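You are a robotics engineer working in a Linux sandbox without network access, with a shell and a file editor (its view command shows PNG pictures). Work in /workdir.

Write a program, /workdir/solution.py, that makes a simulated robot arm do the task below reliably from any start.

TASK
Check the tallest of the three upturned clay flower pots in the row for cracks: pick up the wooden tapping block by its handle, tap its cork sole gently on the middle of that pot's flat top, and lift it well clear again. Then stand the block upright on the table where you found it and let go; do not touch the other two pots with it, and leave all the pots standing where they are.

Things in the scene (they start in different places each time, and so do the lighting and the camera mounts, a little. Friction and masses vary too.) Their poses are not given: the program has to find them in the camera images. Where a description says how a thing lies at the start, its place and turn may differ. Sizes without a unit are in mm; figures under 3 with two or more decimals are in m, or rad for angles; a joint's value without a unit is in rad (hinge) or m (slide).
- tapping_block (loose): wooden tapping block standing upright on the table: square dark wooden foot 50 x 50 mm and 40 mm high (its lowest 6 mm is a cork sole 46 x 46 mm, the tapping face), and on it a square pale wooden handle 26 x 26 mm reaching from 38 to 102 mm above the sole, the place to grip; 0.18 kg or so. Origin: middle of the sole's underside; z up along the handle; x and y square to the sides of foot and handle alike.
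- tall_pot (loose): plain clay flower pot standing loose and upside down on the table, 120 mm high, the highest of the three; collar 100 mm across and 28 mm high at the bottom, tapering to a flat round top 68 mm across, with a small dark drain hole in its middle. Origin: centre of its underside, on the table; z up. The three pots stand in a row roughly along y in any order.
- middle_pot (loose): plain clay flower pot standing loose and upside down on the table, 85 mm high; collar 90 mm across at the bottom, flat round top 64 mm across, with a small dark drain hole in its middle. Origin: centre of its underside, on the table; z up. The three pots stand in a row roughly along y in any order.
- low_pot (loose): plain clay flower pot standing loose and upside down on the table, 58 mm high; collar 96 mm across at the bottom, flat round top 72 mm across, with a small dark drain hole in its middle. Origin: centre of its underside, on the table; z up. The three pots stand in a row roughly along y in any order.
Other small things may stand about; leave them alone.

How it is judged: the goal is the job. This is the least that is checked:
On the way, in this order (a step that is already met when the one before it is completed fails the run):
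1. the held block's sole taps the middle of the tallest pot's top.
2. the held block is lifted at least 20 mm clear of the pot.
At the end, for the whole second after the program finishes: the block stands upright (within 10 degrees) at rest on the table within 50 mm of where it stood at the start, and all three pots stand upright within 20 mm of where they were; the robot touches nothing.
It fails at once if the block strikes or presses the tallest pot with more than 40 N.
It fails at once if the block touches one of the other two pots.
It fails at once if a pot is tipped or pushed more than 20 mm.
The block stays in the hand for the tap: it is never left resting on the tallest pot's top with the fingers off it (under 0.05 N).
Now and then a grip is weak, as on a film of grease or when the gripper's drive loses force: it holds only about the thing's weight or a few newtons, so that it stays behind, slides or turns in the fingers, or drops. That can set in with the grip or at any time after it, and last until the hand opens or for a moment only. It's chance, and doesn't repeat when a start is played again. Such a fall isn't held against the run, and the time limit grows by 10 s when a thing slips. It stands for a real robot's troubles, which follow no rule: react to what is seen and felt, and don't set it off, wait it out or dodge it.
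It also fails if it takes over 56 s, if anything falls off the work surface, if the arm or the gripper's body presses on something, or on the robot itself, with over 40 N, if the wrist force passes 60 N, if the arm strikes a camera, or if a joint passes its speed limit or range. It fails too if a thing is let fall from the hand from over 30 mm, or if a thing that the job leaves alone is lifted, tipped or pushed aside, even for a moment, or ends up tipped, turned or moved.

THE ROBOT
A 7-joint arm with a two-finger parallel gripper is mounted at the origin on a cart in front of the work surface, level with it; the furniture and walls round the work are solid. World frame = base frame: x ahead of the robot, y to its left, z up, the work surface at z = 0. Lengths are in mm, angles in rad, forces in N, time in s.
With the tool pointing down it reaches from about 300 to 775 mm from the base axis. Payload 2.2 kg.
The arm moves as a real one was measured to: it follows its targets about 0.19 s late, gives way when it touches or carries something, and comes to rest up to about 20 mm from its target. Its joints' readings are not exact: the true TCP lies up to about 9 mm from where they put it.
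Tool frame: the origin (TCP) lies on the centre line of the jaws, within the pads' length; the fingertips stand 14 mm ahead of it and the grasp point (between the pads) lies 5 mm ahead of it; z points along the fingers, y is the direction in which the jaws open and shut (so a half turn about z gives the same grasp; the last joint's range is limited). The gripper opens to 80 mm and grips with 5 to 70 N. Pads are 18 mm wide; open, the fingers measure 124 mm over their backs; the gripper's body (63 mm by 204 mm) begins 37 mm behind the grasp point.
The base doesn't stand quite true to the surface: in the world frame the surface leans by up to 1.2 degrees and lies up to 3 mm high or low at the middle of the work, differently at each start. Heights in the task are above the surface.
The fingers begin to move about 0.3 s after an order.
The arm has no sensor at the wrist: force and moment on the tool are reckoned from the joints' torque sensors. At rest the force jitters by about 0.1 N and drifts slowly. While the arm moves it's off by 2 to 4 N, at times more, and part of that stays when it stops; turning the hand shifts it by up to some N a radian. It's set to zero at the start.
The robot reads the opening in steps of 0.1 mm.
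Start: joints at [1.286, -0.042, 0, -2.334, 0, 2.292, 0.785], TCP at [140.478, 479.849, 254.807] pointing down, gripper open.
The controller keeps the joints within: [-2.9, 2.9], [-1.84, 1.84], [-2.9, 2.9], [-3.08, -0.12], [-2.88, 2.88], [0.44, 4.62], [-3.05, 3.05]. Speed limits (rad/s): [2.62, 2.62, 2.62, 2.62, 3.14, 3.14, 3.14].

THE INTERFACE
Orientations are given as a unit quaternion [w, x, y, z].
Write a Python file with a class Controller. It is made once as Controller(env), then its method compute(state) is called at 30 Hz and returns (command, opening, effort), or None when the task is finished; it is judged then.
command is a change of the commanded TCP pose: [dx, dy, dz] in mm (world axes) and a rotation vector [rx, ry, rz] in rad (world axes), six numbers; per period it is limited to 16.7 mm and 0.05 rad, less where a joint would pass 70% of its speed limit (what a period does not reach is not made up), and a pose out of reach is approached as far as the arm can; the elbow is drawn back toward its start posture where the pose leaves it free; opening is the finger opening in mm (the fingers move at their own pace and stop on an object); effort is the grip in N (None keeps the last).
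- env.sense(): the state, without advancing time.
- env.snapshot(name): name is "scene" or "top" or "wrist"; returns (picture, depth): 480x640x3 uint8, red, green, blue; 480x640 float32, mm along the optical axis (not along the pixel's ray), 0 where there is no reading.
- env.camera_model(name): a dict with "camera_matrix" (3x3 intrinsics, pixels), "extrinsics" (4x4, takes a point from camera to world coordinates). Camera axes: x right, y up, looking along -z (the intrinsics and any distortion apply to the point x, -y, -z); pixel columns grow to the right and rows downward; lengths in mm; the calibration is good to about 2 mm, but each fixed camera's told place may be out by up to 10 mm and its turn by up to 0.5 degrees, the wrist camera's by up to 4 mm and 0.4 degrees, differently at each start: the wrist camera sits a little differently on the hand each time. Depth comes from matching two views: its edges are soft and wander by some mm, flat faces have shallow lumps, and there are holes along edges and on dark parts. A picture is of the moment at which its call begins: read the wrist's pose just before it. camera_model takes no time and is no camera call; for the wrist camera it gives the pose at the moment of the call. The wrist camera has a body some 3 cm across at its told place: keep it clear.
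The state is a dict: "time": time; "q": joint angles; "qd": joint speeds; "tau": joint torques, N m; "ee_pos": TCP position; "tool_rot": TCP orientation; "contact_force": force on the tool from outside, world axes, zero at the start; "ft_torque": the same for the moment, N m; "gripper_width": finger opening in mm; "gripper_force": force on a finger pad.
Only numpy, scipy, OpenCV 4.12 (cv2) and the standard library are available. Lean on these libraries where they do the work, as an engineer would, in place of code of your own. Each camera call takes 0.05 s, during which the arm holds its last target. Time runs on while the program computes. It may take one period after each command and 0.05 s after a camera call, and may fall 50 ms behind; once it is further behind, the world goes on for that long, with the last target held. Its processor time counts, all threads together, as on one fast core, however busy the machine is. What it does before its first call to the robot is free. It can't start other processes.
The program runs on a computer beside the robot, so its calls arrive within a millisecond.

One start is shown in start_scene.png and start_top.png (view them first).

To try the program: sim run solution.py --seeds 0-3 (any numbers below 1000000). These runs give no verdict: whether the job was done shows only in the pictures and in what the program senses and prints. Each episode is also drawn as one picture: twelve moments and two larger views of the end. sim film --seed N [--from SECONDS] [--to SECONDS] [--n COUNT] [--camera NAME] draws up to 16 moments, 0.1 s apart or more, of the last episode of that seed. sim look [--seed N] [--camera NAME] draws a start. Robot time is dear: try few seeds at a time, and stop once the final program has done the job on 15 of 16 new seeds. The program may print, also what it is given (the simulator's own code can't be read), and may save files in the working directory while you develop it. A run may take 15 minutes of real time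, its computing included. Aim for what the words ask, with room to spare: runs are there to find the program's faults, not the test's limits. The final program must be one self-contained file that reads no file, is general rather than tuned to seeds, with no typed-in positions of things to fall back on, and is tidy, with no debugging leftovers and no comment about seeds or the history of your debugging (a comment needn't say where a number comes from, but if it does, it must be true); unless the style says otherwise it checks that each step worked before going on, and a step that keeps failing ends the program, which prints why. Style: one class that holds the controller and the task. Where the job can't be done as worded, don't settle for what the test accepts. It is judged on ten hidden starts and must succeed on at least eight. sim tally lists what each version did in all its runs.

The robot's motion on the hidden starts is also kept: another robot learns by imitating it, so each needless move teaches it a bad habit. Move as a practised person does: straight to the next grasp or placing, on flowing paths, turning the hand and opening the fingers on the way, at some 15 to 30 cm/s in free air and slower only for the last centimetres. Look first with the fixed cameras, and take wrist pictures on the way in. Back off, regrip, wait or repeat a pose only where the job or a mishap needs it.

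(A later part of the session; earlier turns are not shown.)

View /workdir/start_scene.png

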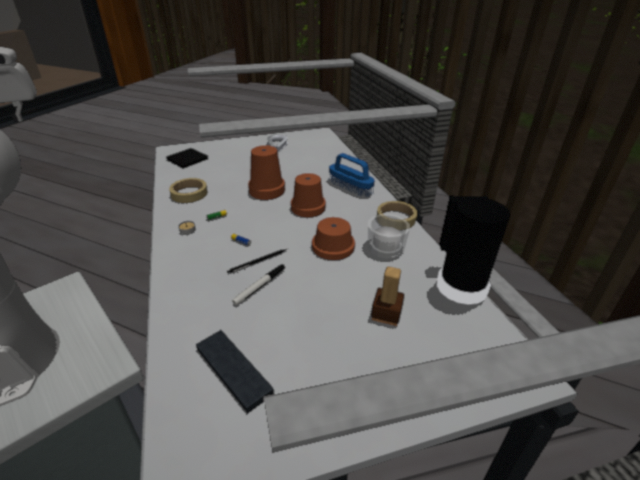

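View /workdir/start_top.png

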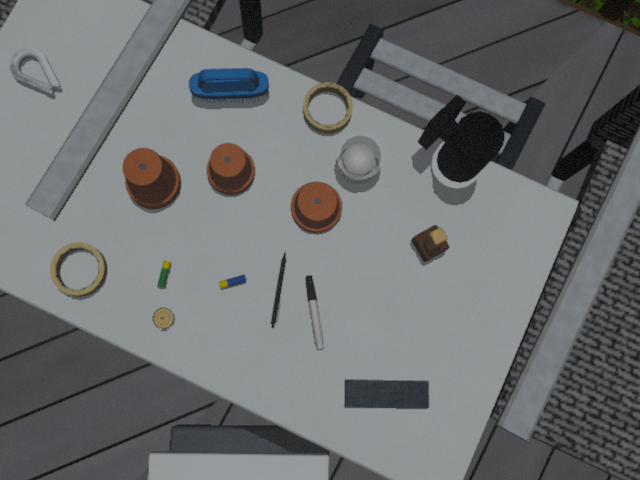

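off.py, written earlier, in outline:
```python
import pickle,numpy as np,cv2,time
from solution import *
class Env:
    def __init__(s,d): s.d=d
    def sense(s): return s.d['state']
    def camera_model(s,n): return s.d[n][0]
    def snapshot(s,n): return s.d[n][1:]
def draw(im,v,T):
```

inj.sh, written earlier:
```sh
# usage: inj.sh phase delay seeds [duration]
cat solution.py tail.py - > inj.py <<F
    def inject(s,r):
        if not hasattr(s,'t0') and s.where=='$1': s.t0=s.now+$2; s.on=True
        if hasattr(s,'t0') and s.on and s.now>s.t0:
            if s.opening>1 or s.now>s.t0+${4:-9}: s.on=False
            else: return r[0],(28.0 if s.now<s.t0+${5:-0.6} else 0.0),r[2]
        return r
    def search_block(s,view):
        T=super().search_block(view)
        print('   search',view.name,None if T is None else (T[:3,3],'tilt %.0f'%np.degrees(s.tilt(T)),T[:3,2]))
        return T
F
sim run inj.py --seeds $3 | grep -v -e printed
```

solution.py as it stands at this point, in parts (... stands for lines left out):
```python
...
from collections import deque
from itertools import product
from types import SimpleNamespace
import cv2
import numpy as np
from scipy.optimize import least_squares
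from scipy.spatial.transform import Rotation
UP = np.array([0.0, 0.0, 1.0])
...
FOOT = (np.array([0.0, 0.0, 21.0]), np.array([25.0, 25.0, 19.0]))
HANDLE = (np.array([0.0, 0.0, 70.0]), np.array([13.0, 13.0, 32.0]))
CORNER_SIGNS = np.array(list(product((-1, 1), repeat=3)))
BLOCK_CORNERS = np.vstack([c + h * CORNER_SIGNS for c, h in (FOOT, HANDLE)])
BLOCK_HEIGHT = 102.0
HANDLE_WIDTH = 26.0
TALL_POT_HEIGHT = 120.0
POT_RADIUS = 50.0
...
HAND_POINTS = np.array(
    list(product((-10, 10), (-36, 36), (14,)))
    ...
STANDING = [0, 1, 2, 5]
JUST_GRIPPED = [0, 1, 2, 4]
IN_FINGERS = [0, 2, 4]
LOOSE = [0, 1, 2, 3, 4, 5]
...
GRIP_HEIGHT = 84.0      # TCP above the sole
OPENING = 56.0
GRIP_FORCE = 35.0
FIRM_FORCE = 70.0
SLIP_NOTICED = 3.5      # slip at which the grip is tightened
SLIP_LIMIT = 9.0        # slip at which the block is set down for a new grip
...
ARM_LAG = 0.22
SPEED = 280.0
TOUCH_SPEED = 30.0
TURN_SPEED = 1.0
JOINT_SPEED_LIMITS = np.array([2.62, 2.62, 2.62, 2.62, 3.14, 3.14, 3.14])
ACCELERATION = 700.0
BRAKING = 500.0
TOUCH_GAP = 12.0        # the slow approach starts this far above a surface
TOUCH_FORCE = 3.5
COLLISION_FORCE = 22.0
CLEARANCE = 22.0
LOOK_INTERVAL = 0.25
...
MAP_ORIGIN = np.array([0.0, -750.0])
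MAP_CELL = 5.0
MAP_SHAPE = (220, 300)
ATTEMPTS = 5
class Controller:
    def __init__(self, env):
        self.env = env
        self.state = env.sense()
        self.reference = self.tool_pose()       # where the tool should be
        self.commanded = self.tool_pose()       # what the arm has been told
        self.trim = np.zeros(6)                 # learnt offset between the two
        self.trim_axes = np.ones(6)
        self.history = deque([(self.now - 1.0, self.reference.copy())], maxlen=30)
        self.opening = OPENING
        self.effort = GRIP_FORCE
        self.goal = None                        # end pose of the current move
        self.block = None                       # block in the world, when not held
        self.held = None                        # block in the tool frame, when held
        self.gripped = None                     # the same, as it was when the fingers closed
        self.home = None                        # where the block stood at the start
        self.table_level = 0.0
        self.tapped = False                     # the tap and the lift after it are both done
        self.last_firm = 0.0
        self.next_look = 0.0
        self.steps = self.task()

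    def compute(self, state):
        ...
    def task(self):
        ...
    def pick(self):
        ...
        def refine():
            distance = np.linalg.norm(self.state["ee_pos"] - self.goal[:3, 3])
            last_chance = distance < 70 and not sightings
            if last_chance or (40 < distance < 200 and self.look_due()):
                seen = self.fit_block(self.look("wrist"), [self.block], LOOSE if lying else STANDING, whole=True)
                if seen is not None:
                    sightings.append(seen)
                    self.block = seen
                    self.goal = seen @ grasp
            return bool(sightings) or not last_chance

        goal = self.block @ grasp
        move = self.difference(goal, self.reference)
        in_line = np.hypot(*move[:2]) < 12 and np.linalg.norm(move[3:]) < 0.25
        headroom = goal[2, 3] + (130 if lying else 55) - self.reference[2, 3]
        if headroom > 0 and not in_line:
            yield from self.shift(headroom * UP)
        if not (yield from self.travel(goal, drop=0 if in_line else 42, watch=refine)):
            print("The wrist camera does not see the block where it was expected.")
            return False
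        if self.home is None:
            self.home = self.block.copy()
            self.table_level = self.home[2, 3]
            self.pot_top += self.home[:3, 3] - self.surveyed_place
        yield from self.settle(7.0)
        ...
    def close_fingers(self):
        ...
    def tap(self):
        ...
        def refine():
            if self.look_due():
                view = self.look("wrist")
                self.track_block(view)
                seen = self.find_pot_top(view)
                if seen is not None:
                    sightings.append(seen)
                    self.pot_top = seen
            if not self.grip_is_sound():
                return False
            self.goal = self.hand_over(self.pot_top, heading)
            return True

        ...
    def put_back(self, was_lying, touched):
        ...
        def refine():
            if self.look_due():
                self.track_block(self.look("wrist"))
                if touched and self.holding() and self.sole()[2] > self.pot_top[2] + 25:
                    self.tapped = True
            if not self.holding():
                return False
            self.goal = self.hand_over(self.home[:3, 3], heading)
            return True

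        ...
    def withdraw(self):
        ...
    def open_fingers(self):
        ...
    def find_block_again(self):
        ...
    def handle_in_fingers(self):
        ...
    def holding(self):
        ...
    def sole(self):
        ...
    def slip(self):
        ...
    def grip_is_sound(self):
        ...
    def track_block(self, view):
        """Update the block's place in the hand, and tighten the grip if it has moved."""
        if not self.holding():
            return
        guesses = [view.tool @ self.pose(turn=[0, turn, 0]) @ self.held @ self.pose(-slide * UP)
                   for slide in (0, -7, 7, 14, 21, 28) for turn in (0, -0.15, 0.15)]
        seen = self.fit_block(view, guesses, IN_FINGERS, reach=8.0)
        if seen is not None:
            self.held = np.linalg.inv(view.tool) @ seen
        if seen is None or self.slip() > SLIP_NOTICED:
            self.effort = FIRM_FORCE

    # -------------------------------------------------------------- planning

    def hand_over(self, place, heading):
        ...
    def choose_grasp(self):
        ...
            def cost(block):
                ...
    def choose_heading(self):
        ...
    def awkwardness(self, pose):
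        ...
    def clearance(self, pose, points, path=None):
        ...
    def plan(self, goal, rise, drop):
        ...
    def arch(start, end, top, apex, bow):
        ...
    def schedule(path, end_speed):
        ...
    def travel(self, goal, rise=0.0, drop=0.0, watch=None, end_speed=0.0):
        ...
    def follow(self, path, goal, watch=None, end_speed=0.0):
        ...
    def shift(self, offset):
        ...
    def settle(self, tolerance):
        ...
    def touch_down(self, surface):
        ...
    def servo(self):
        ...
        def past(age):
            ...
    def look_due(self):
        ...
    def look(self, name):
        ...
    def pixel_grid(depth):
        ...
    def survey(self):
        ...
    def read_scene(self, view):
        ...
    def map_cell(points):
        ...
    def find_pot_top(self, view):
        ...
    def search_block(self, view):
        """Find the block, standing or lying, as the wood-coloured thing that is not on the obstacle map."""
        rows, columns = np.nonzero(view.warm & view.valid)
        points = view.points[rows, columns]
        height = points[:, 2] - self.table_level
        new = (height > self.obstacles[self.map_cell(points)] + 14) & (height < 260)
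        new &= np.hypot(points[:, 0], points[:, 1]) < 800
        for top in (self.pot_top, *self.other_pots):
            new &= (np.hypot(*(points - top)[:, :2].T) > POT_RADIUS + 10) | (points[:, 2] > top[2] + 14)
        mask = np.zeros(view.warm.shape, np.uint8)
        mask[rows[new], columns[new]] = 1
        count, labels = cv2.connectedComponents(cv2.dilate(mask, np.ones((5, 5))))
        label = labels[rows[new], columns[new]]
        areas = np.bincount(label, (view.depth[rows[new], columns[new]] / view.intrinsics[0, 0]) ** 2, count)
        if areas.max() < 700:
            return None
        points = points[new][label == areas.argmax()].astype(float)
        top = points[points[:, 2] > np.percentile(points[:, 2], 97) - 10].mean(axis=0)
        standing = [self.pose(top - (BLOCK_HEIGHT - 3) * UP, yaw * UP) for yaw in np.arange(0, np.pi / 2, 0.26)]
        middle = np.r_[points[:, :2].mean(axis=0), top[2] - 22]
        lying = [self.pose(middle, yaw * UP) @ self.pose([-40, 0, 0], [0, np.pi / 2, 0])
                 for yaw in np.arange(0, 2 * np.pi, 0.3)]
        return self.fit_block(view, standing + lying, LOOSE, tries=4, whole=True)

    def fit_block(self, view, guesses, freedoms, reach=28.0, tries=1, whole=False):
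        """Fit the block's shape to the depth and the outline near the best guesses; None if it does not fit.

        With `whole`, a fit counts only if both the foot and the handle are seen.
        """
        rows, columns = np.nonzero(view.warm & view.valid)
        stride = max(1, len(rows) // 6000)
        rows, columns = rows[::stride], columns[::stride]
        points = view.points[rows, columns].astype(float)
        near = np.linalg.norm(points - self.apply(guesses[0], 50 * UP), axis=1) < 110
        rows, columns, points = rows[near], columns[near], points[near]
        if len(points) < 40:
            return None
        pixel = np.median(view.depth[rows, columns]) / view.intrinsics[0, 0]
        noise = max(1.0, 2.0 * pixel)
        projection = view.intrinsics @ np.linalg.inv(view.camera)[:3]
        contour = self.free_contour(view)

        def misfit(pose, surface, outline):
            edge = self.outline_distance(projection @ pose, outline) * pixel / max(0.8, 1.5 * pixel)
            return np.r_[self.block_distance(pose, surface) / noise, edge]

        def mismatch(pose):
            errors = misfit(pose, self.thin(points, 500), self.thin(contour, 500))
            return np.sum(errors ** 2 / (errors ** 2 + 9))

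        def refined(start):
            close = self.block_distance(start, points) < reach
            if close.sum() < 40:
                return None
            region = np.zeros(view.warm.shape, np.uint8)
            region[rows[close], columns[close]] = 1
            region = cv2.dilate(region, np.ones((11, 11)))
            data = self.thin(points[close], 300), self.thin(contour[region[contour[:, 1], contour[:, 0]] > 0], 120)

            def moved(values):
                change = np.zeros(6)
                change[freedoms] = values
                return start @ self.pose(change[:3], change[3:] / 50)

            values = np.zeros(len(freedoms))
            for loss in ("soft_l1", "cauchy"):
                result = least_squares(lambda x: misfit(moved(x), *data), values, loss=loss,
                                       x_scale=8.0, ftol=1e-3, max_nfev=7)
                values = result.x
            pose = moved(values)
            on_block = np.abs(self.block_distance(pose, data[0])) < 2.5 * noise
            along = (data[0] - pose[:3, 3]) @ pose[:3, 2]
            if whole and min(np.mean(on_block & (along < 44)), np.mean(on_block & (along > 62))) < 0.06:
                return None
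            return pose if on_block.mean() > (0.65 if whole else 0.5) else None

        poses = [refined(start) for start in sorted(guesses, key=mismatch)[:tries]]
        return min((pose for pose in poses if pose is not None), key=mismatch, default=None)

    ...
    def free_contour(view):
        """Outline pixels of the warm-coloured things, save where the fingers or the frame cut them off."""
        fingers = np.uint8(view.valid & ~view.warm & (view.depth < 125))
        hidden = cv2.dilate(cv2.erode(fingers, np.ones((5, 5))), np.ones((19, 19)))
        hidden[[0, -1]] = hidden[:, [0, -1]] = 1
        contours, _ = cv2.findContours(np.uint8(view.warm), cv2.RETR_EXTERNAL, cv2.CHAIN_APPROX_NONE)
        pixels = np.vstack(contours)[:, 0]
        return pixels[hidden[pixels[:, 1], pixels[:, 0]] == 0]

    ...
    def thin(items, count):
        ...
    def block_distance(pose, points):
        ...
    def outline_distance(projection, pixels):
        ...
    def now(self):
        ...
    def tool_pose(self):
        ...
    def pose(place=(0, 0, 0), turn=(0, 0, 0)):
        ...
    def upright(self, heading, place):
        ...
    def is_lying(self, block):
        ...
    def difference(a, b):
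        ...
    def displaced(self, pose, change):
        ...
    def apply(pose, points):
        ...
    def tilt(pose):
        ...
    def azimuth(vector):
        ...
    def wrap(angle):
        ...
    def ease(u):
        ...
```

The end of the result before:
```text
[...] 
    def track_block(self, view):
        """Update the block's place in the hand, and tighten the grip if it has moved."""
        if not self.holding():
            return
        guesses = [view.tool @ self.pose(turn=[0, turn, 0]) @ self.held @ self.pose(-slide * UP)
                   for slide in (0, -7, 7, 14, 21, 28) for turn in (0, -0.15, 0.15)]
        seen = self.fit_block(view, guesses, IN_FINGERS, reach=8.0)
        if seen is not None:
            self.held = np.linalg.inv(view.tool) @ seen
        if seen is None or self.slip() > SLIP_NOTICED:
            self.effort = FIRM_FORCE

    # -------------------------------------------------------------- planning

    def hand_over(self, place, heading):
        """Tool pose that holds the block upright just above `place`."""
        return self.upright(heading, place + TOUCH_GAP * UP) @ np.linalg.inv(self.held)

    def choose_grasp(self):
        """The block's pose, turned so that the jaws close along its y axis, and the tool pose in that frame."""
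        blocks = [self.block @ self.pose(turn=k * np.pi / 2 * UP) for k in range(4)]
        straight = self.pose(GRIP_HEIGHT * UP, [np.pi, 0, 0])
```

```bash
cd /workdir; cat edlib.py - > e6.py <<'E'
between("        rows, columns = np.nonzero(view.warm & view.valid)\n        points = view.points[rows, columns]\n        height","        mask = np.zeros(view.warm.shape",'''        rows, columns = np.nonzero(view.warm & view.valid)
        points = view.points[rows, columns]
        on_pot = np.zeros(len(points), bool)
        for top in (self.pot_top, *self.other_pots):
            on_pot |= (np.hypot(*(points - top)[:, :2].T) < POT_RADIUS + 10) & (points[:, 2] < top[2] + 14)
        view.warm[rows[on_pot], columns[on_pot]] = False
        height = points[:, 2] - self.table_level
        new = ~on_pot & (height > self.obstacles[self.map_cell(points)] + 14) & (height < 260)
        new &= np.hypot(points[:, 0], points[:, 1]) < 800
''')
rep('''            self.pot_top += self.home[:3, 3] - self.surveyed_place
''','''            top_camera_error = self.surveyed_place - self.home[:3, 3]
            self.pot_top -= top_camera_error
            self.other_pots -= top_camera_error
''')
rep('''            if self.look_due():
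                self.track_block(self.look("wrist"))
                if touched and self.holding() and self.sole()[2] > self.pot_top[2] + 25:
                    self.tapped = True
''','''            if self.look_due() and self.track_block(self.look("wrist")):
                if touched and self.sole()[2] > self.pot_top[2] + 25:
                    self.tapped = True
''')
rep('''and tighten the grip if it has moved."""
        if not self.holding():
            return
''','''and tighten the grip if it has moved; True if it was seen."""
        if not self.holding():
            return False
''')
rep('''            self.effort = FIRM_FORCE

    # ---''','''            self.effort = FIRM_FORCE
        return seen is not None

    # ---''')
rep('''        self.table_level = 0.0
''','''        self.surveyed_place = None              # the same place, by the top camera
        self.pot_top = None                     # middle of the tall pot's top
        self.other_pots = None                  # middles of the other pots' tops
        self.obstacles = None                   # map of heights above the table
        self.table_level = 0.0
''')
rep("        self.last_firm = 0.0\n","        self.last_firm = 0.0                    # when the fingers last pressed firmly\n")
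rep('''        pixels = np.vstack(contours)[:, 0]''','''        pixels = np.vstack(contours)[:, 0]''')
open('solution.py','w').write(s)
E
python3 e6.py; cat > s.py <<'E'
from off import *
import glob
for name,t0 in (('2796_995',10),('3044_1097',11),('3260_771',9.9),('2980_845',7),('2974_1144',5.8)):
    L,P,ev=pickle.load(open(f'data/run_{name}.pkl','rb'))
    e=Env({'state':P[0][1],'top':(P[0][2],P[0][3],P[0][4].astype('f4'))});c=Controller(e);c.survey()
    h=[T for i,t,T,q,_ in ev if T is not None and t<4.3][-1];er=c.surveyed_place-h[:3,3];c.pot_top-=er;c.other_pots-=er;c.table_level=h[2,3]
    print(name,c.pot_top)
    for n,st,m,im,z in P:
        if t0<st['time']<t0+3.5:
            e.d={'state':st,n:(m,im,z.astype('f4'))};T=c.search_block(c.look(n));print('  %.1f'%st['time'],n,None if T is None else (T[:3,3],T[:3,2]))
E
python3 s.py; sed -n 335,560p solution.py
```

```text
2796_995 [554.9 194.1 127.7]
  10.2 wrist None
  10.2 scene None
  10.4 scene None
  10.6 scene None
  11.5 wrist None
  11.8 wrist (array([569.4, 203.7, 127.3]), array([-0., -0.,  1.]))
  12.1 wrist (array([570.9, 201.8, 127.1]), array([-0.,  0.,  1.]))
  12.2 wrist (array([570.7, 201.5, 127.2]), array([-0.,  0.,  1.]))
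  12.3 wrist (array([570. , 201.4, 127.1]), array([-0.,  0.,  1.]))
  13.3 wrist (array([570.6, 201.2, 126.8]), array([-0.,  0.,  1.]))
        blocks = [self.block @ self.pose(turn=k * np.pi / 2 * UP) for k in range(4)]
        straight = self.pose(GRIP_HEIGHT * UP, [np.pi, 0, 0])
        if not self.is_lying(self.block):
            bearing = self.azimuth(self.pot_top - self.block[:3, 3])

            def cost(block):
                pot_behind_camera = abs(self.wrap(self.azimuth(block[:3, 0]) - bearing)) > 1.8
                return self.awkwardness(block @ straight) + 2.0 * pot_behind_camera

            return min(blocks, key=cost), straight
        # A lying block is gripped aslant, so that the hand leans the other way once it is upright.
        options = []
        for block in sorted(blocks, key=lambda pose: -abs(pose[2, 0]))[:2]:
            side = np.sign(block[2, 0])
            for lean in (0.8, 1.05, 1.2):
                grasp = self.pose([3 * side, 0, 0]) @ straight @ self.pose(turn=[0, -side * lean, 0])
                options.append((self.awkwardness(block @ grasp) + 2.0 * (side < 0) + 2.0 * lean, block, grasp))
        options = [option for option in options if self.clearance(option[1] @ option[2], HAND_POINTS) > -10]
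        if not options:
            raise RuntimeError("the fallen block lies where the hand has no room to reach its handle")
        return min(options, key=lambda option: option[0])[1:]

    def choose_heading(self):
        """The way to face the block when standing it up with a leaning hand."""
        headings = [self.pose(turn=yaw * UP) for yaw in np.arange(0, 2 * np.pi, 0.3)]
        return min(headings, key=lambda heading: self.awkwardness(self.hand_over(self.home[:3, 3], heading)))

    def awkwardness(self, pose):
        """Cost of a tool pose: turning to reach it, nearness to obstacles and to the arm's limits."""
        tool = self.tool_pose()
        turn = self.wrap(self.azimuth(pose[:3, 1]) - self.azimuth(tool[:3, 1]))
        swing = self.wrap(self.azimuth(pose[:3, 3]) - self.azimuth(tool[:3, 3]))
        last_joint = self.wrap(self.azimuth(tool[:3, 3]) - self.azimuth(tool[:3, 1]) - np.pi / 4) + swing - turn
        wrist_radius = np.hypot(*(pose[:2, 3] - 210 * pose[:2, 2]))
        outward = np.r_[pose[:2, 3], 0] / np.hypot(*pose[:2, 3])
        along_forearm = pose[:3, 2] @ (outward - UP) / np.sqrt(2)    # the wrist is singular at 1
        return (abs(turn) + 15.0 * max(0.0, along_forearm - 0.85)
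                + 0.2 * max(0.0, CLEARANCE - self.clearance(pose, HAND_POINTS))
                + 0.03 * max(0.0, wrist_radius - 620, 350 - wrist_radius)
                + 20.0 * max(0.0, abs(last_joint) - 2.4))

    def clearance(self, pose, points, path=None):
        """Least height over the obstacles of tool-frame points, at a pose or along a path."""
        path = pose[None, :3, 3] if path is None else path
        world = (path[:, None] + points @ pose[:3, :3].T).reshape(-1, 3)
        return np.min(world[:, 2] - self.table_level - self.obstacles[self.map_cell(world)])

    def plan(self, goal, rise, drop):
        """The shortest clear arch that leaves and arrives vertically."""
        start, end = self.reference[:3, 3], goal[:3, 3]
        span = np.linalg.norm((end - start)[:2])
        if span < 12:
            return np.array([start, start + rise * UP, end] if end[2] < start[2] + rise else [start, end])
        points = HAND_POINTS
        if self.held is not None:
            sole = np.array(list(product((-25, 0, 25), (-25, 0, 25), (0,))), float)
            points = np.vstack([points, self.apply(self.held, np.vstack([sole, BLOCK_CORNERS]))])
        low_start, low_end = start + rise * UP, end + drop * UP
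        lowest_top = max(low_start[2] + 15 * (rise > 0), low_end[2] + 15)
        side = np.cross(UP, end - start) / span
        best, best_cost = None, np.inf
        for extra, apex, bow in product((0, 25, 60), (0.2, 0.5, 0.8), (0, -40, 40, -80, 80)):
            arch = self.arch(low_start, low_end, lowest_top + extra, apex, bow * side)
            cost = np.linalg.norm(np.diff(arch, axis=0), axis=1).sum()
            cost += 2.0 * max(0.0, 370 - np.hypot(*arch[:, :2].T).min())
            if self.held is not None:
                gap = np.linalg.norm(arch[:, None, :2] - self.other_pots[:, :2], axis=2).min()
                cost += 1.5 * max(0.0, POT_RADIUS + 25 - gap)
            if cost < best_cost:
                room = min(self.clearance(self.reference, points, arch[6:20:2]),
                           self.clearance(goal, points, arch[20:-5:2]))
                cost += 30.0 * max(0.0, CLEARANCE - room)
            if cost < best_cost:
                best, best_cost = arch, cost
        return np.vstack([start, best, end])

    @staticmethod
    def arch(start, end, top, apex, bow):
        """Two parabolic arcs that meet at height `top`, bowed sideways by `bow`."""
        u = np.linspace(0, 1, 21)[1:]
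        along = np.r_[0, apex * u ** 2, 1 - (1 - apex) * (1 - u) ** 2][:, None]
        path = start + along * (end - start) + 4 * along * (1 - along) * bow
        path[:, 2] = np.r_[start[2], top - (top - start[2]) * (1 - u) ** 2, top - (top - end[2]) * u ** 2]
        return path

    @staticmethod
    def schedule(path, end_speed):
        """Resample a path and time it within the speed and acceleration limits."""
        length = np.r_[0, np.cumsum(np.linalg.norm(np.diff(path, axis=0), axis=1) + 1e-6)]
        s = np.linspace(0, length[-1], max(8, int(length[-1] / 8)))
        coarse = np.column_stack([np.interp(s, length, c) for c in path.T])
        bend = np.linalg.norm(np.gradient(np.gradient(coarse, s, axis=0), s, axis=0), axis=1)
        limit = np.minimum(SPEED, np.sqrt(1.5 * ACCELERATION / (bend + 1e-9)))
        fine = np.linspace(0, length[-1], 5 * len(s))
        limit = np.interp(fine, s, limit)
        limit = np.minimum(limit, max(end_speed, 40.0) + 4.0 * (fine[-1] - fine))
        limit[0], limit[-1] = 0.0, end_speed
        ahead = fine[:, None] - fine
        rate = np.where(ahead > 0, ACCELERATION, BRAKING)
        speed = np.sqrt(np.min(limit ** 2 + 2 * rate * np.abs(ahead), axis=1))
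        times = np.r_[0, np.cumsum(2 * np.diff(fine) / (speed[1:] + speed[:-1]))]
        return times, np.column_stack([np.interp(fine, length, c) for c in path.T])

    # ---------------------------------------------------------------- motion

    def travel(self, goal, rise=0.0, drop=0.0, watch=None, end_speed=0.0):
        return (yield from self.follow(self.plan(goal, rise, drop), goal, watch, end_speed))

    def follow(self, path, goal, watch=None, end_speed=0.0):
        """Run along a path, turning on the way. `watch` may move self.goal or return False to abort."""
        times, path = self.schedule(path, end_speed)
        first = self.reference.copy()
        turn = self.difference(goal, first)[3:]
        times *= max(1.0, 2.0 * np.linalg.norm(turn) / TURN_SPEED / times[-1])
        self.goal = goal
        shift = np.zeros(6)
        pushes = deque([0.0], maxlen=2)
        elapsed, last = 0.0, self.now - 1 / 30
        while elapsed < times[-1]:
            if watch is not None and not watch():
                return False
            pushes.append(np.linalg.norm(self.state["contact_force"]))
            if min(pushes) > COLLISION_FORCE:
                self.reference = self.pose(25 * UP) @ self.tool_pose()
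                self.trim_axes[:] = 0
                yield from self.settle(10.0)
                raise RuntimeError("the hand ran into something")
            step = min(self.now - last, 0.09)
            joint_load = np.max(np.abs(self.state["qd"]) / JOINT_SPEED_LIMITS)
            elapsed, last = elapsed + step * np.interp(joint_load, [0.45, 0.65], [1.0, 0.4]), self.now
            progress = elapsed / times[-1]
            wanted = self.difference(self.goal, goal) * self.ease(progress / 0.6)
            shift += (wanted - shift) * (1 - np.exp(-step / 0.12))
            place = np.array([np.interp(elapsed, times, c) for c in path.T])
            nominal = self.displaced(first, np.r_[place - first[:3, 3], self.ease(progress / 0.8) * turn])
            self.reference = self.displaced(nominal, shift)
            yield
        self.reference = self.goal.copy()
        return True

    def shift(self, offset):
        goal = self.pose(offset) @ self.reference
        yield from self.follow(np.array([self.reference[:3, 3], goal[:3, 3]]), goal)

    def settle(self, tolerance):
        deadline = self.now + 1.0
        while (np.linalg.norm(self.state["ee_pos"] - self.reference[:3, 3]) > tolerance
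               and self.now < deadline):
            yield

    def touch_down(self, surface):
        """Lower the held block slowly until its sole lands near height `surface`; True if it did."""
        self.trim_axes[2] = 0
        free_forces = [self.state["contact_force"][2]]
        heights, forces = deque(maxlen=3), deque(free_forces, maxlen=2)
        felt = False
        floor = self.reference[2, 3] - TOUCH_GAP - 50
        while self.holding() and self.reference[2, 3] > floor:
            forces.append(self.state["contact_force"][2])
            heights.append(self.state["ee_pos"][2])
            stalled = len(heights) == 3 and heights[0] - heights[-1] < 0.4 * TOUCH_SPEED * 2 / 30
            excess = min(forces) - np.median(free_forces[-10:])
            gap = self.sole()[2] - surface
            felt = excess > (TOUCH_FORCE if stalled and gap < 8 else 3 * TOUCH_FORCE)
            if felt or gap < -7:
                break
            if not stalled:
                free_forces.append(forces[-1])
            off_centre = np.linalg.norm((self.state["ee_pos"] - self.reference[:3, 3])[:2])
            self.reference[2, 3] -= TOUCH_SPEED / 30 * np.interp(off_centre, [6, 14], [1.0, 0.4])
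            yield
        self.reference[2, 3] = self.state["ee_pos"][2] - 1.0
        self.history.extend([(self.now, self.reference.copy())] * self.history.maxlen)
        self.trim_axes[2] = 1
        self.next_look = self.now + 0.4
        if not felt:
            # In a weak grip the block lands without much force and slides up in the fingers.
            self.track_block(self.look("wrist"))
        return self.holding() and abs(self.sole()[2] - surface) < (12 if felt else 3)

    def servo(self):
        """The command that takes the arm to the reference, with its sag and friction trimmed out."""
        period = min(self.now - self.history[-1][0], 0.1)
        self.history.append((self.now, self.reference.copy()))

        def past(age):
            return min(self.history, key=lambda entry: abs(self.now - age - entry[0]))[1]

        # The lag is only roughly known, so the trim is learnt at low speed and fades at high speed.
        velocity = self.difference(past(0.05), past(0.3)) / 0.25
        across, vertical, turning = np.hypot(*velocity[:2]), abs(velocity[2]), np.linalg.norm(velocity[3:])
        haste = np.array([across / 70] * 2 + [max(across / 70, vertical / 45)] + [max(across / 70, turning / 0.2)] * 3)
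        slowness = 1 / (1 + haste ** 4)
        error = self.difference(past(ARM_LAG), self.tool_pose()) * self.trim_axes
        usual = np.repeat([16.0, 0.05 + 0.08 * turning], 3)
        unusual = error - np.clip(error, -usual, usual)
        error = (error - unusual) * slowness
        self.trim += period * (2.0 * error - 0.8 * (1 - slowness) * self.trim)

        # Errors beyond the usual come from commands that a joint's speed limit cut short.
        surplus = self.trim - np.clip(self.trim, -usual, usual)
        self.trim -= surplus
        self.commanded = self.displaced(self.commanded, -surplus - 2.5 * period * unusual)

        command = self.difference(self.reference, self.commanded) + self.trim
        command[:2] += 0.35 * error[:2]
        command[:3] /= max(1.0, np.linalg.norm(command[:3]) / 16.5)
        command[3:] /= max(1.0, np.linalg.norm(command[3:]) / 0.045)
        self.commanded = self.displaced(self.commanded, command)
        return command

    # ------------------------------------------------------------ perception

    def look_due(self):
        return self.now >= self.next_look

    def look(self, name):
        """Take a picture: world points, valid depth, and the mask of wood and clay colours."""
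        self.state = self.env.sense()
        tool = self.tool_pose()
        model = self.env.camera_model(name)
        picture, depth = self.env.snapshot(name)
        self.state = self.env.sense()
        self.next_look = self.now + LOOK_INTERVAL
        camera = model["extrinsics"] @ np.diag([1.0, -1.0, -1.0, 1.0])
        intrinsics = model["camera_matrix"]
Traceback (most recent call last):
  File "/workdir/s.py", line 4, in <module>
    L,P,ev=pickle.load(open(f'data/run_{name}.pkl','rb'))
                       ~~~~^^^^^^^^^^^^^^^^^^^^^^^^^^^^^
FileNotFoundError: [Errno 2] No such file or directory: 'data/run_3044_1097.pkl'
```

```bash
cd /workdir; sed -i "s/('2796_995',10),('3044_1097',11),//" s.py; python3 s.py | grep -v -e '^  1[1-3]'; sed -i 's/stalled and gap < 8/stalled and gap < 5/' solution.py; sim run solution.py --seeds 100-115 | grep -v -e printed:
```

```text
3260_771 [586.6 -96.6 124.5]
  10.1 scene (array([ 408. , -294.7,   30.8]), array([-1. ,  0.2, -0.2]))
  10.2 scene (array([ 408.6, -293.3,   29.8]), array([-1. ,  0.1, -0.2]))
2980_845 [629.  -16.7 132.6]
  7.3 wrist (array([ 511.3, -207.9,   42.4]), array([-1. ,  0.1, -0.2]))
  7.5 wrist (array([ 511.4, -208. ,   42.3]), array([-1. ,  0.1, -0.2]))
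  9.1 wrist (array([ 509. , -208.8,   43.4]), array([-1. ,  0.1, -0.2]))
  9.4 wrist (array([ 506.9, -208.5,   43.6]), array([-1. ,  0.1, -0.2]))
  9.8 wrist (array([ 504.7, -208.1,   42.8]), array([-1. ,  0.1, -0.2]))
  10.1 wrist (array([ 502.6, -207. ,   41.8]), array([-1. ,  0.2, -0.2]))
  10.4 wrist (array([ 501.2, -205.4,   40.6]), array([-1. ,  0.2, -0.2]))
2974_1144 [608.   51.6 127.5]
  5.9 wrist (array([ 557.9, -379.3,    3.4]), array([-0.,  0.,  1.]))
  6.1 wrist (array([ 558.5, -380.5,    3.4]), array([-0.,  0.,  1.]))
  6.2 wrist (array([ 558.3, -379.7,    3.3]), array([-0.,  0.,  1.]))
  7.0 wrist (array([ 559.2, -380.8,    5.1]), array([ 0. , -0.1,  1. ]))
  7.4 wrist (array([ 558.4, -380.9,    5.8]), array([ 0. , -0.1,  1. ]))
  7.7 wrist (array([ 561.7, -382. ,   45.3]), array([ 0., -0.,  1.]))
  8.0 wrist (array([ 544.7, -336.2,  116. ]), array([ 0. , -0.1,  1. ]))
  8.3 wrist (array([ 520.2, -246.6,  145.1]), array([ 0. , -0.1,  1. ]))
  8.6 wrist (array([ 512. , -153.7,  159.2]), array([ 0. , -0.1,  1. ]))
  8.9 wrist (array([525.4, -65.8, 164.8]), array([ 0. , -0.1,  1. ]))
  9.3 wrist None
seed 100: ran (12.23 s, 0.07 s of it while the program computed)
  peaks (forces smoothed over 0.04 s; joint_speed as a share of its limit): {'wrist_N': 6.46, 'joint_speed': 0.42}
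    The sole touched the pot 2 mm from its middle.
    Done: the block stands 3 mm from where it was found.
seed 101: ran (12.47 s, 0.06 s of it while the program computed)
  peaks (forces smoothed over 0.04 s; joint_speed as a share of its limit): {'wrist_N': 5.76, 'joint_speed': 0.39}
    The sole touched the pot 1 mm from its middle.
    Done: the block stands 2 mm from where it was found.
seed 102: ran (13.77 s, 0.05 s of it while the program computed)
  peaks (forces smoothed over 0.04 s; joint_speed as a share of its limit): {'wrist_N': 6.99, 'joint_speed': 0.48}
    The sole touched the pot 0 mm from its middle.
    Done: the block stands 3 mm from where it was found.
seed 103: ran (12.72 s, 0.06 s of it while the program computed)
  peaks (forces smoothed over 0.04 s; joint_speed as a share of its limit): {'wrist_N': 5.82, 'joint_speed': 0.54}
    The sole touched the pot 2 mm from its middle.
    Done: the block stands 2 mm from where it was found.
seed 104: ran (13.91 s, 0.06 s of it while the program computed)
  peaks (forces smoothed over 0.04 s; joint_speed as a share of its limit): {'wrist_N': 6.31, 'joint_speed': 0.39}
    The sole touched the pot 1 mm from its middle.
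    Done: the block stands 5 mm from where it was found.
seed 105: ran (14.57 s, 0.05 s of it while the program computed)
  peaks (forces smoothed over 0.04 s; joint_speed as a share of its limit): {'wrist_N': 6.07, 'joint_speed': 0.36}
    The sole touched the pot 1 mm from its middle.
    Done: the block stands 4 mm from where it was found.
seed 106: ran (12.18 s, 0.05 s of it while the program computed)
  peaks (forces smoothed over 0.04 s; joint_speed as a share of its limit): {'wrist_N': 6.22, 'joint_speed': 0.25}
    The sole touched the pot 2 mm from its middle.
    Done: the block stands 2 mm from where it was found.
seed 107: ran (12.12 s, 0.05 s of it while the program computed)
  peaks (forces smoothed over 0.04 s; joint_speed as a share of its limit): {'wrist_N': 5.95, 'joint_speed': 0.35}
    The sole touched the pot 1 mm from its middle.
    Done: the block stands 2 mm from where it was found.
seed 108: ran (11.62 s, 0.06 s of it while the program computed)
  peaks (forces smoothed over 0.04 s; joint_speed as a share of its limit): {'wrist_N': 7.51, 'joint_speed': 0.41}
    The sole touched the pot 2 mm from its middle.
    Done: the block stands 1 mm from where it was found.
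seed 109: ran (12.72 s, 0.05 s of it while the program computed)
  peaks (forces smoothed over 0.04 s; joint_speed as a share of its limit): {'wrist_N': 5.16, 'joint_speed': 0.38}
    The sole touched the pot 1 mm from its middle.
    Done: the block stands 1 mm from where it was found.
seed 110: ran (12.13 s)
  peaks (forces smoothed over 0.04 s; joint_speed as a share of its limit): {'wrist_N': 5.92, 'joint_speed': 0.31}
    The sole touched the pot 1 mm from its middle.
    Done: the block stands 2 mm from where it was found.
seed 111: ran (12.67 s, 0.05 s of it while the program computed)
  peaks (forces smoothed over 0.04 s; joint_speed as a share of its limit): {'wrist_N': 6.56, 'joint_speed': 0.38}
    The sole touched the pot 1 mm from its middle.
    Done: the block stands 1 mm from where it was found.
seed 112: ran (13.18 s)
  peaks (forces smoothed over 0.04 s; joint_speed as a share of its limit): {'wrist_N': 5.05, 'joint_speed': 0.44}
    The sole touched the pot 2 mm from its middle.
    Done: the block stands 0 mm from where it was found.
seed 113: ran (14.48 s)
  peaks (forces smoothed over 0.04 s; joint_speed as a share of its limit): {'wrist_N': 4.88, 'joint_speed': 0.28}
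    The sole touched the pot 1 mm from its middle.
    Done: the block stands 2 mm from where it was found.
seed 114: ran (14.34 s, 0.06 s of it while the program computed)
  peaks (forces smoothed over 0.04 s; joint_speed as a share of its limit): {'wrist_N': 6.26, 'joint_speed': 0.43}
    The sole touched the pot 1 mm from its middle.
    Done: the block stands 3 mm from where it was found.
seed 115: ran (13.55 s)
  peaks (forces smoothed over 0.04 s; joint_speed as a share of its limit): {'wrist_N': 6.51, 'joint_speed': 0.43}
    The sole touched the pot 1 mm from its middle.
    Done: the block stands 1 mm from where it was found.
seed 100 drawn, picture: /workdir/pics/film_58_100.png
seed 101 drawn, picture: /workdir/pics/film_58_101.png
seed 102 drawn, picture: /workdir/pics/film_58_102.png
seed 103 drawn, picture: /workdir/pics/film_58_103.png
seed 104 drawn, picture: /workdir/pics/film_58_104.png
seed 105 drawn, picture: /workdir/pics/film_58_105.png
seed 106 drawn, picture: /workdir/pics/film_58_106.png
seed 107 drawn, picture: /workdir/pics/film_58_107.png
seed 108 drawn, picture: /workdir/pics/film_58_108.png
seed 109 drawn, picture: /workdir/pics/film_58_109.png
seed 110 drawn, picture: /workdir/pics/film_58_110.png
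seed 111 drawn, picture: /workdir/pics/film_58_111.png
seed 112 drawn, picture: /workdir/pics/film_58_112.png
seed 113 drawn, picture: /workdir/pics/film_58_113.png
seed 114 drawn, picture: /workdir/pics/film_58_114.png
seed 115 drawn, picture: /workdir/pics/film_58_115.png
16 run
```

```bash
cd /workdir; sim tally; python3 - <<'E'
import cv2,numpy as np
o=[]
for s in range(100,116):
    im=cv2.imread(f'pics/film_58_{s}.png')
    t=np.hstack([im[:225,:300],im[450:675,900:1200]])
    o.append(cv2.putText(t,str(s),(5,215),0,.7,(0,0,255),2))
o+=[o[0]*0]*2
cv2.imwrite('o.png',np.vstack([np.hstack(o[i:i+3]) for i in range(0,18,3)]))
E
sim film --seed 103 --from 6.2 --to 8.6 --n 16 --camera scene
```

View /workdir/o.png

```text
versions 1-3: 17 runs
version 4, dev.py: 6 runs, on seeds 4-9; peak wrist force 6 N, highest fall 0 mm, largest shift of a thing to be left alone 6 mm
version 5, dev.py: 6 runs, on seeds 10-15; peak wrist force 7 N, highest fall 0 mm, largest shift of a thing to be left alone 4 mm
version 6, inj.py: 1 runs, on seeds 20; peak wrist force 7 N, highest fall 1 mm, largest shift of a thing to be left alone 2 mm
version 7, inj.py: 2 runs, on seeds 21-22; peak wrist force 10 N, highest fall 108 mm, largest shift of a thing to be left alone 29 mm
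version 8, inj.py: 2 runs, on seeds 22-23; peak wrist force 4 N, highest fall 101 mm, largest shift of a thing to be left alone 24 mm
version 9, inj.py: 1 runs, on seeds 24; peak wrist force 9 N, highest fall 0 mm, largest shift of a thing to be left alone 2 mm
version 10, inj.py: 2 runs, on seeds 25-26; peak wrist force 4 N, highest fall 126 mm, largest shift of a thing to be left alone 216 mm
version 11, inj.py: 1 runs, on seeds 23; peak wrist force 5 N, highest fall 106 mm, largest shift of a thing to be left alone 5 mm
version 12, inj.py: 2 runs, on seeds 25-26; peak wrist force 42 N, highest fall 115 mm, largest shift of a thing to be left alone 467 mm
version 13, inj.py: 1 runs, on seeds 27; peak wrist force 5 N, highest fall 0 mm, largest shift of a thing to be left alone 3 mm
version 14, inj.py: 1 runs, on seeds 28; peak wrist force 22 N, highest fall 0 mm, largest shift of a thing to be left alone 4 mm
version 15, solution.py as it stands: 16 runs, on seeds 100-115; peak wrist force 8 N, highest fall 0 mm, largest shift of a thing to be left alone 5 mm
picture: /workdir/pics/part_0_103.png
```

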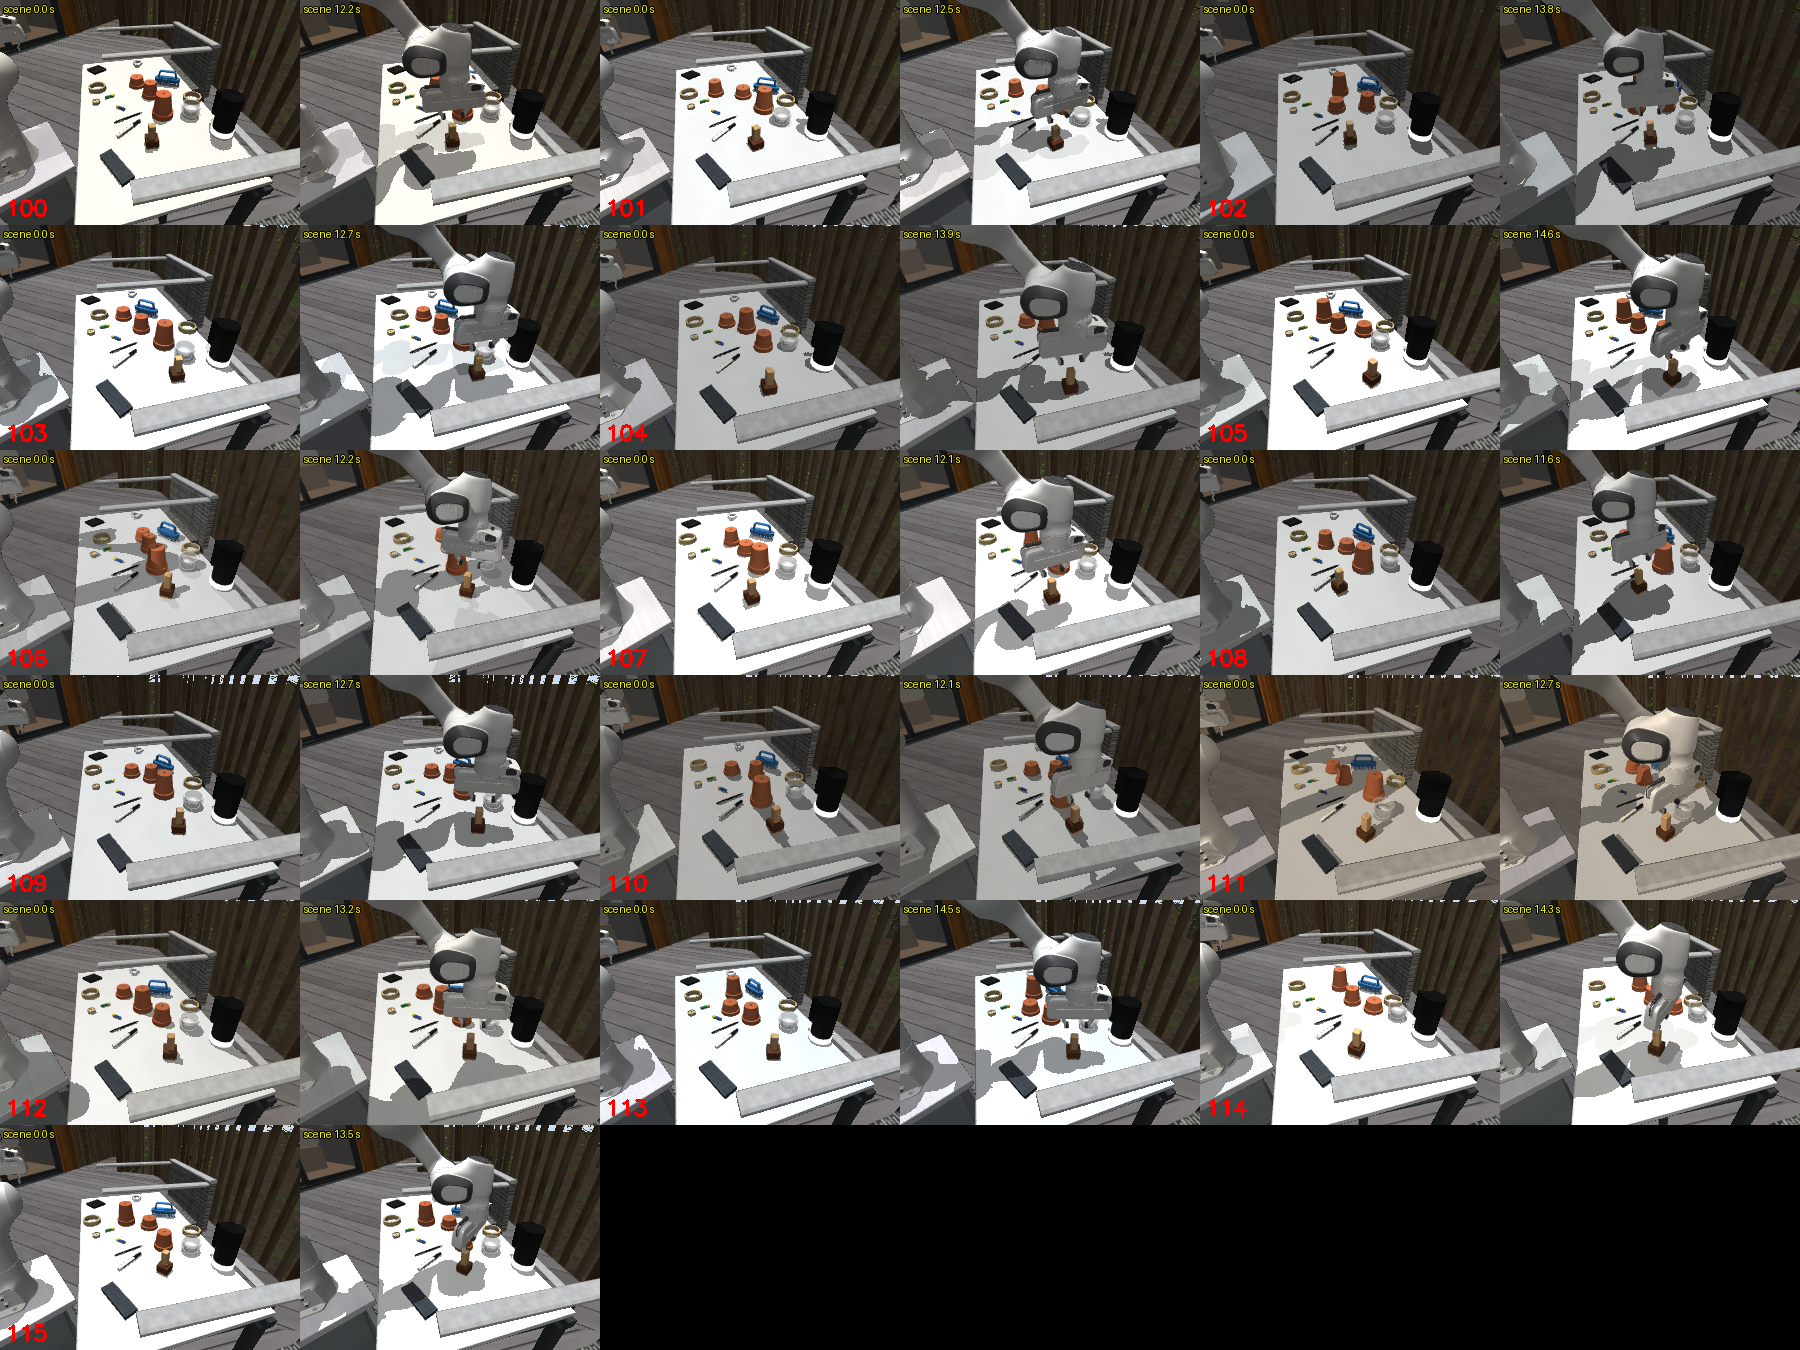

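```bash
cd /workdir; cat > idle.py <<'E'
import numpy as np, cv2
class Controller:
    def __init__(s,env): s.env=env; s.a=env.snapshot('top')[0]
    def compute(s,st):
        if st['time']<14.8: return np.zeros(6),80,None
        b=s.env.snapshot('top')[0]
        d=cv2.GaussianBlur(cv2.absdiff(cv2.GaussianBlur(s.a,(3,3),0),cv2.GaussianBlur(b,(3,3),0)),(3,3),0)
        cv2.imwrite('o.png',np.hstack([b[...,::-1],np.clip(d*8.,0,255).astype('u1')]))
E
sim run idle.py --seeds 27; sim tally | tail -3
```

View /workdir/o.png

View /workdir/pics/part_0_103.png

```text
seed 27: ran (16.17 s)
  peaks (forces smoothed over 0.04 s; joint_speed as a share of its limit): {'wrist_N': 0.05, 'joint_speed': 0.0}
seed 27 drawn, picture: /workdir/pics/film_59_27.png
1 run
version 14, inj.py: 1 runs, on seeds 28; peak wrist force 22 N, highest fall 0 mm, largest shift of a thing to be left alone 4 mm
version 15, solution.py as it stands: 16 runs, on seeds 100-115; peak wrist force 8 N, highest fall 0 mm, largest shift of a thing to be left alone 5 mm
version 16, idle.py: 1 runs, on seeds 27; peak wrist force 0 N, highest fall 0 mm, largest shift of a thing to be left alone 0 mm
```

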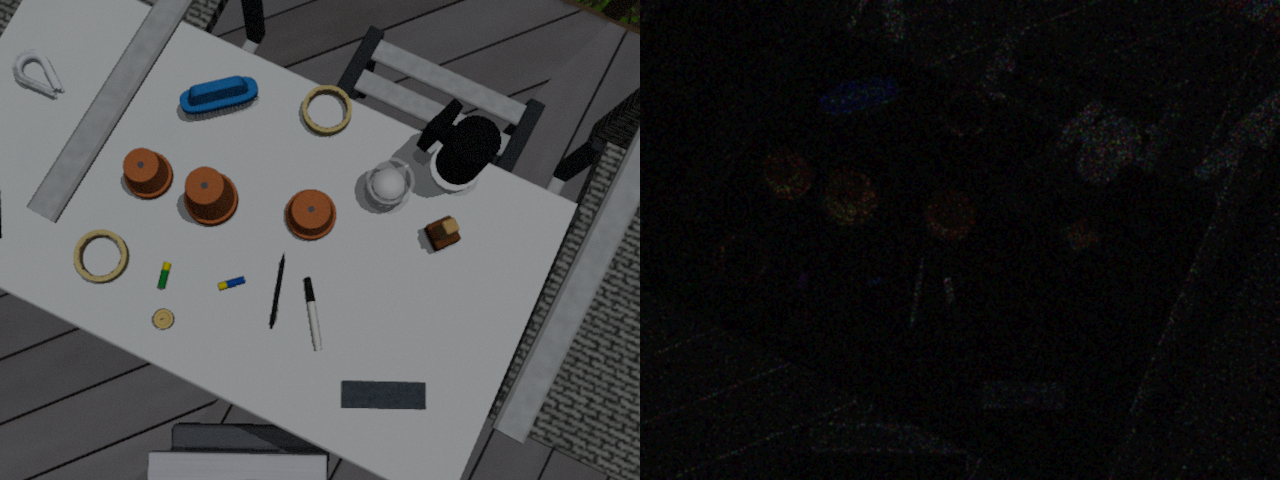

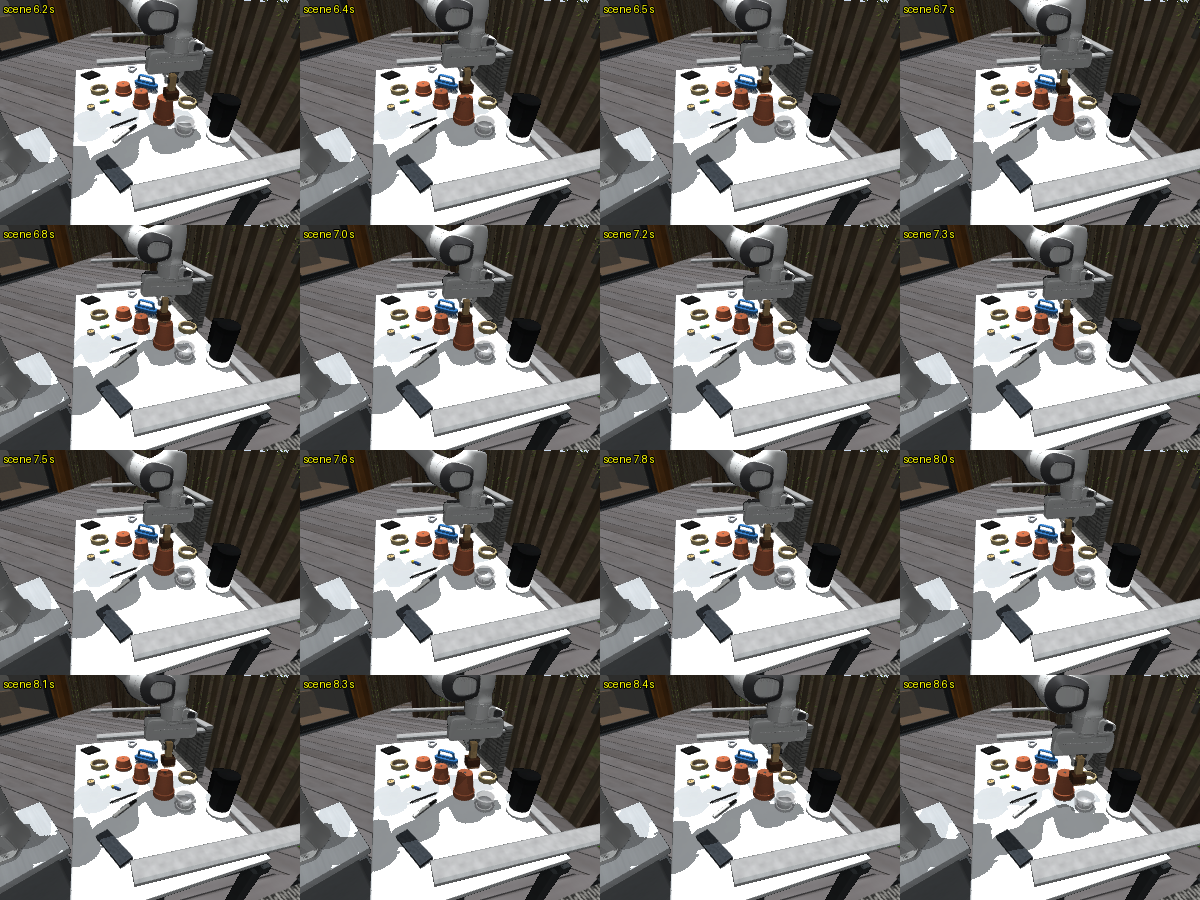

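```bash
cd /workdir; cat > p.py <<'E'
from off import *
for name in ('2974_1144','3260_771'):
    L,P,ev=pickle.load(open(f'data/run_{name}.pkl','rb'))
    e=Env({'state':P[0][1],'top':(P[0][2],P[0][3],P[0][4].astype('f4'))});c=Controller(e);c.survey()
    print(name,'tap at',[round(l[0]['time'],1) for l in L if l[3]=='tap/touch_down'][-1])
    for n,st,m,im,z in P[1:]:
        if n=='wrist':
            e.d={'state':st,n:(m,im,z.astype('f4'))};T=c.find_pot_top(c.look(n))
            if T is not None: print('  %.1f'%st['time'],T,'hand',st['ee_pos'])
E
python3 p.py; mkdir -p dev; mv a.py b.py cap.py dev.py e?.py edit.py edlib.py hm.py idle.py idn.py inj.py inj.sh mont.py off.py p.py probe.py s.py t1.py tail.py tr.py v.py m_*.png o.png data dev/; rm -rf __pycache__; ls; grep -n -i -e seed -e 'open(' -e quality solution.py; sim tally | tail -2
```

```text
2974_1144 tap at 10.2
  9.3 [617.2  55.5 129.5] hand [558.4   8.9 253.2]
  11.3 [616.   54.6 129. ] hand [568.6 -26.4 264.5]
3260_771 tap at 7.1
dev
pics
solution.py
start_scene.png
start_top.png
version 15, solution.py as it stands: 16 runs, on seeds 100-115; peak wrist force 8 N, highest fall 0 mm, largest shift of a thing to be left alone 5 mm
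version 16, idle.py: 1 runs, on seeds 27; peak wrist force 0 N, highest fall 0 mm, largest shift of a thing to be left alone 0 mm
```

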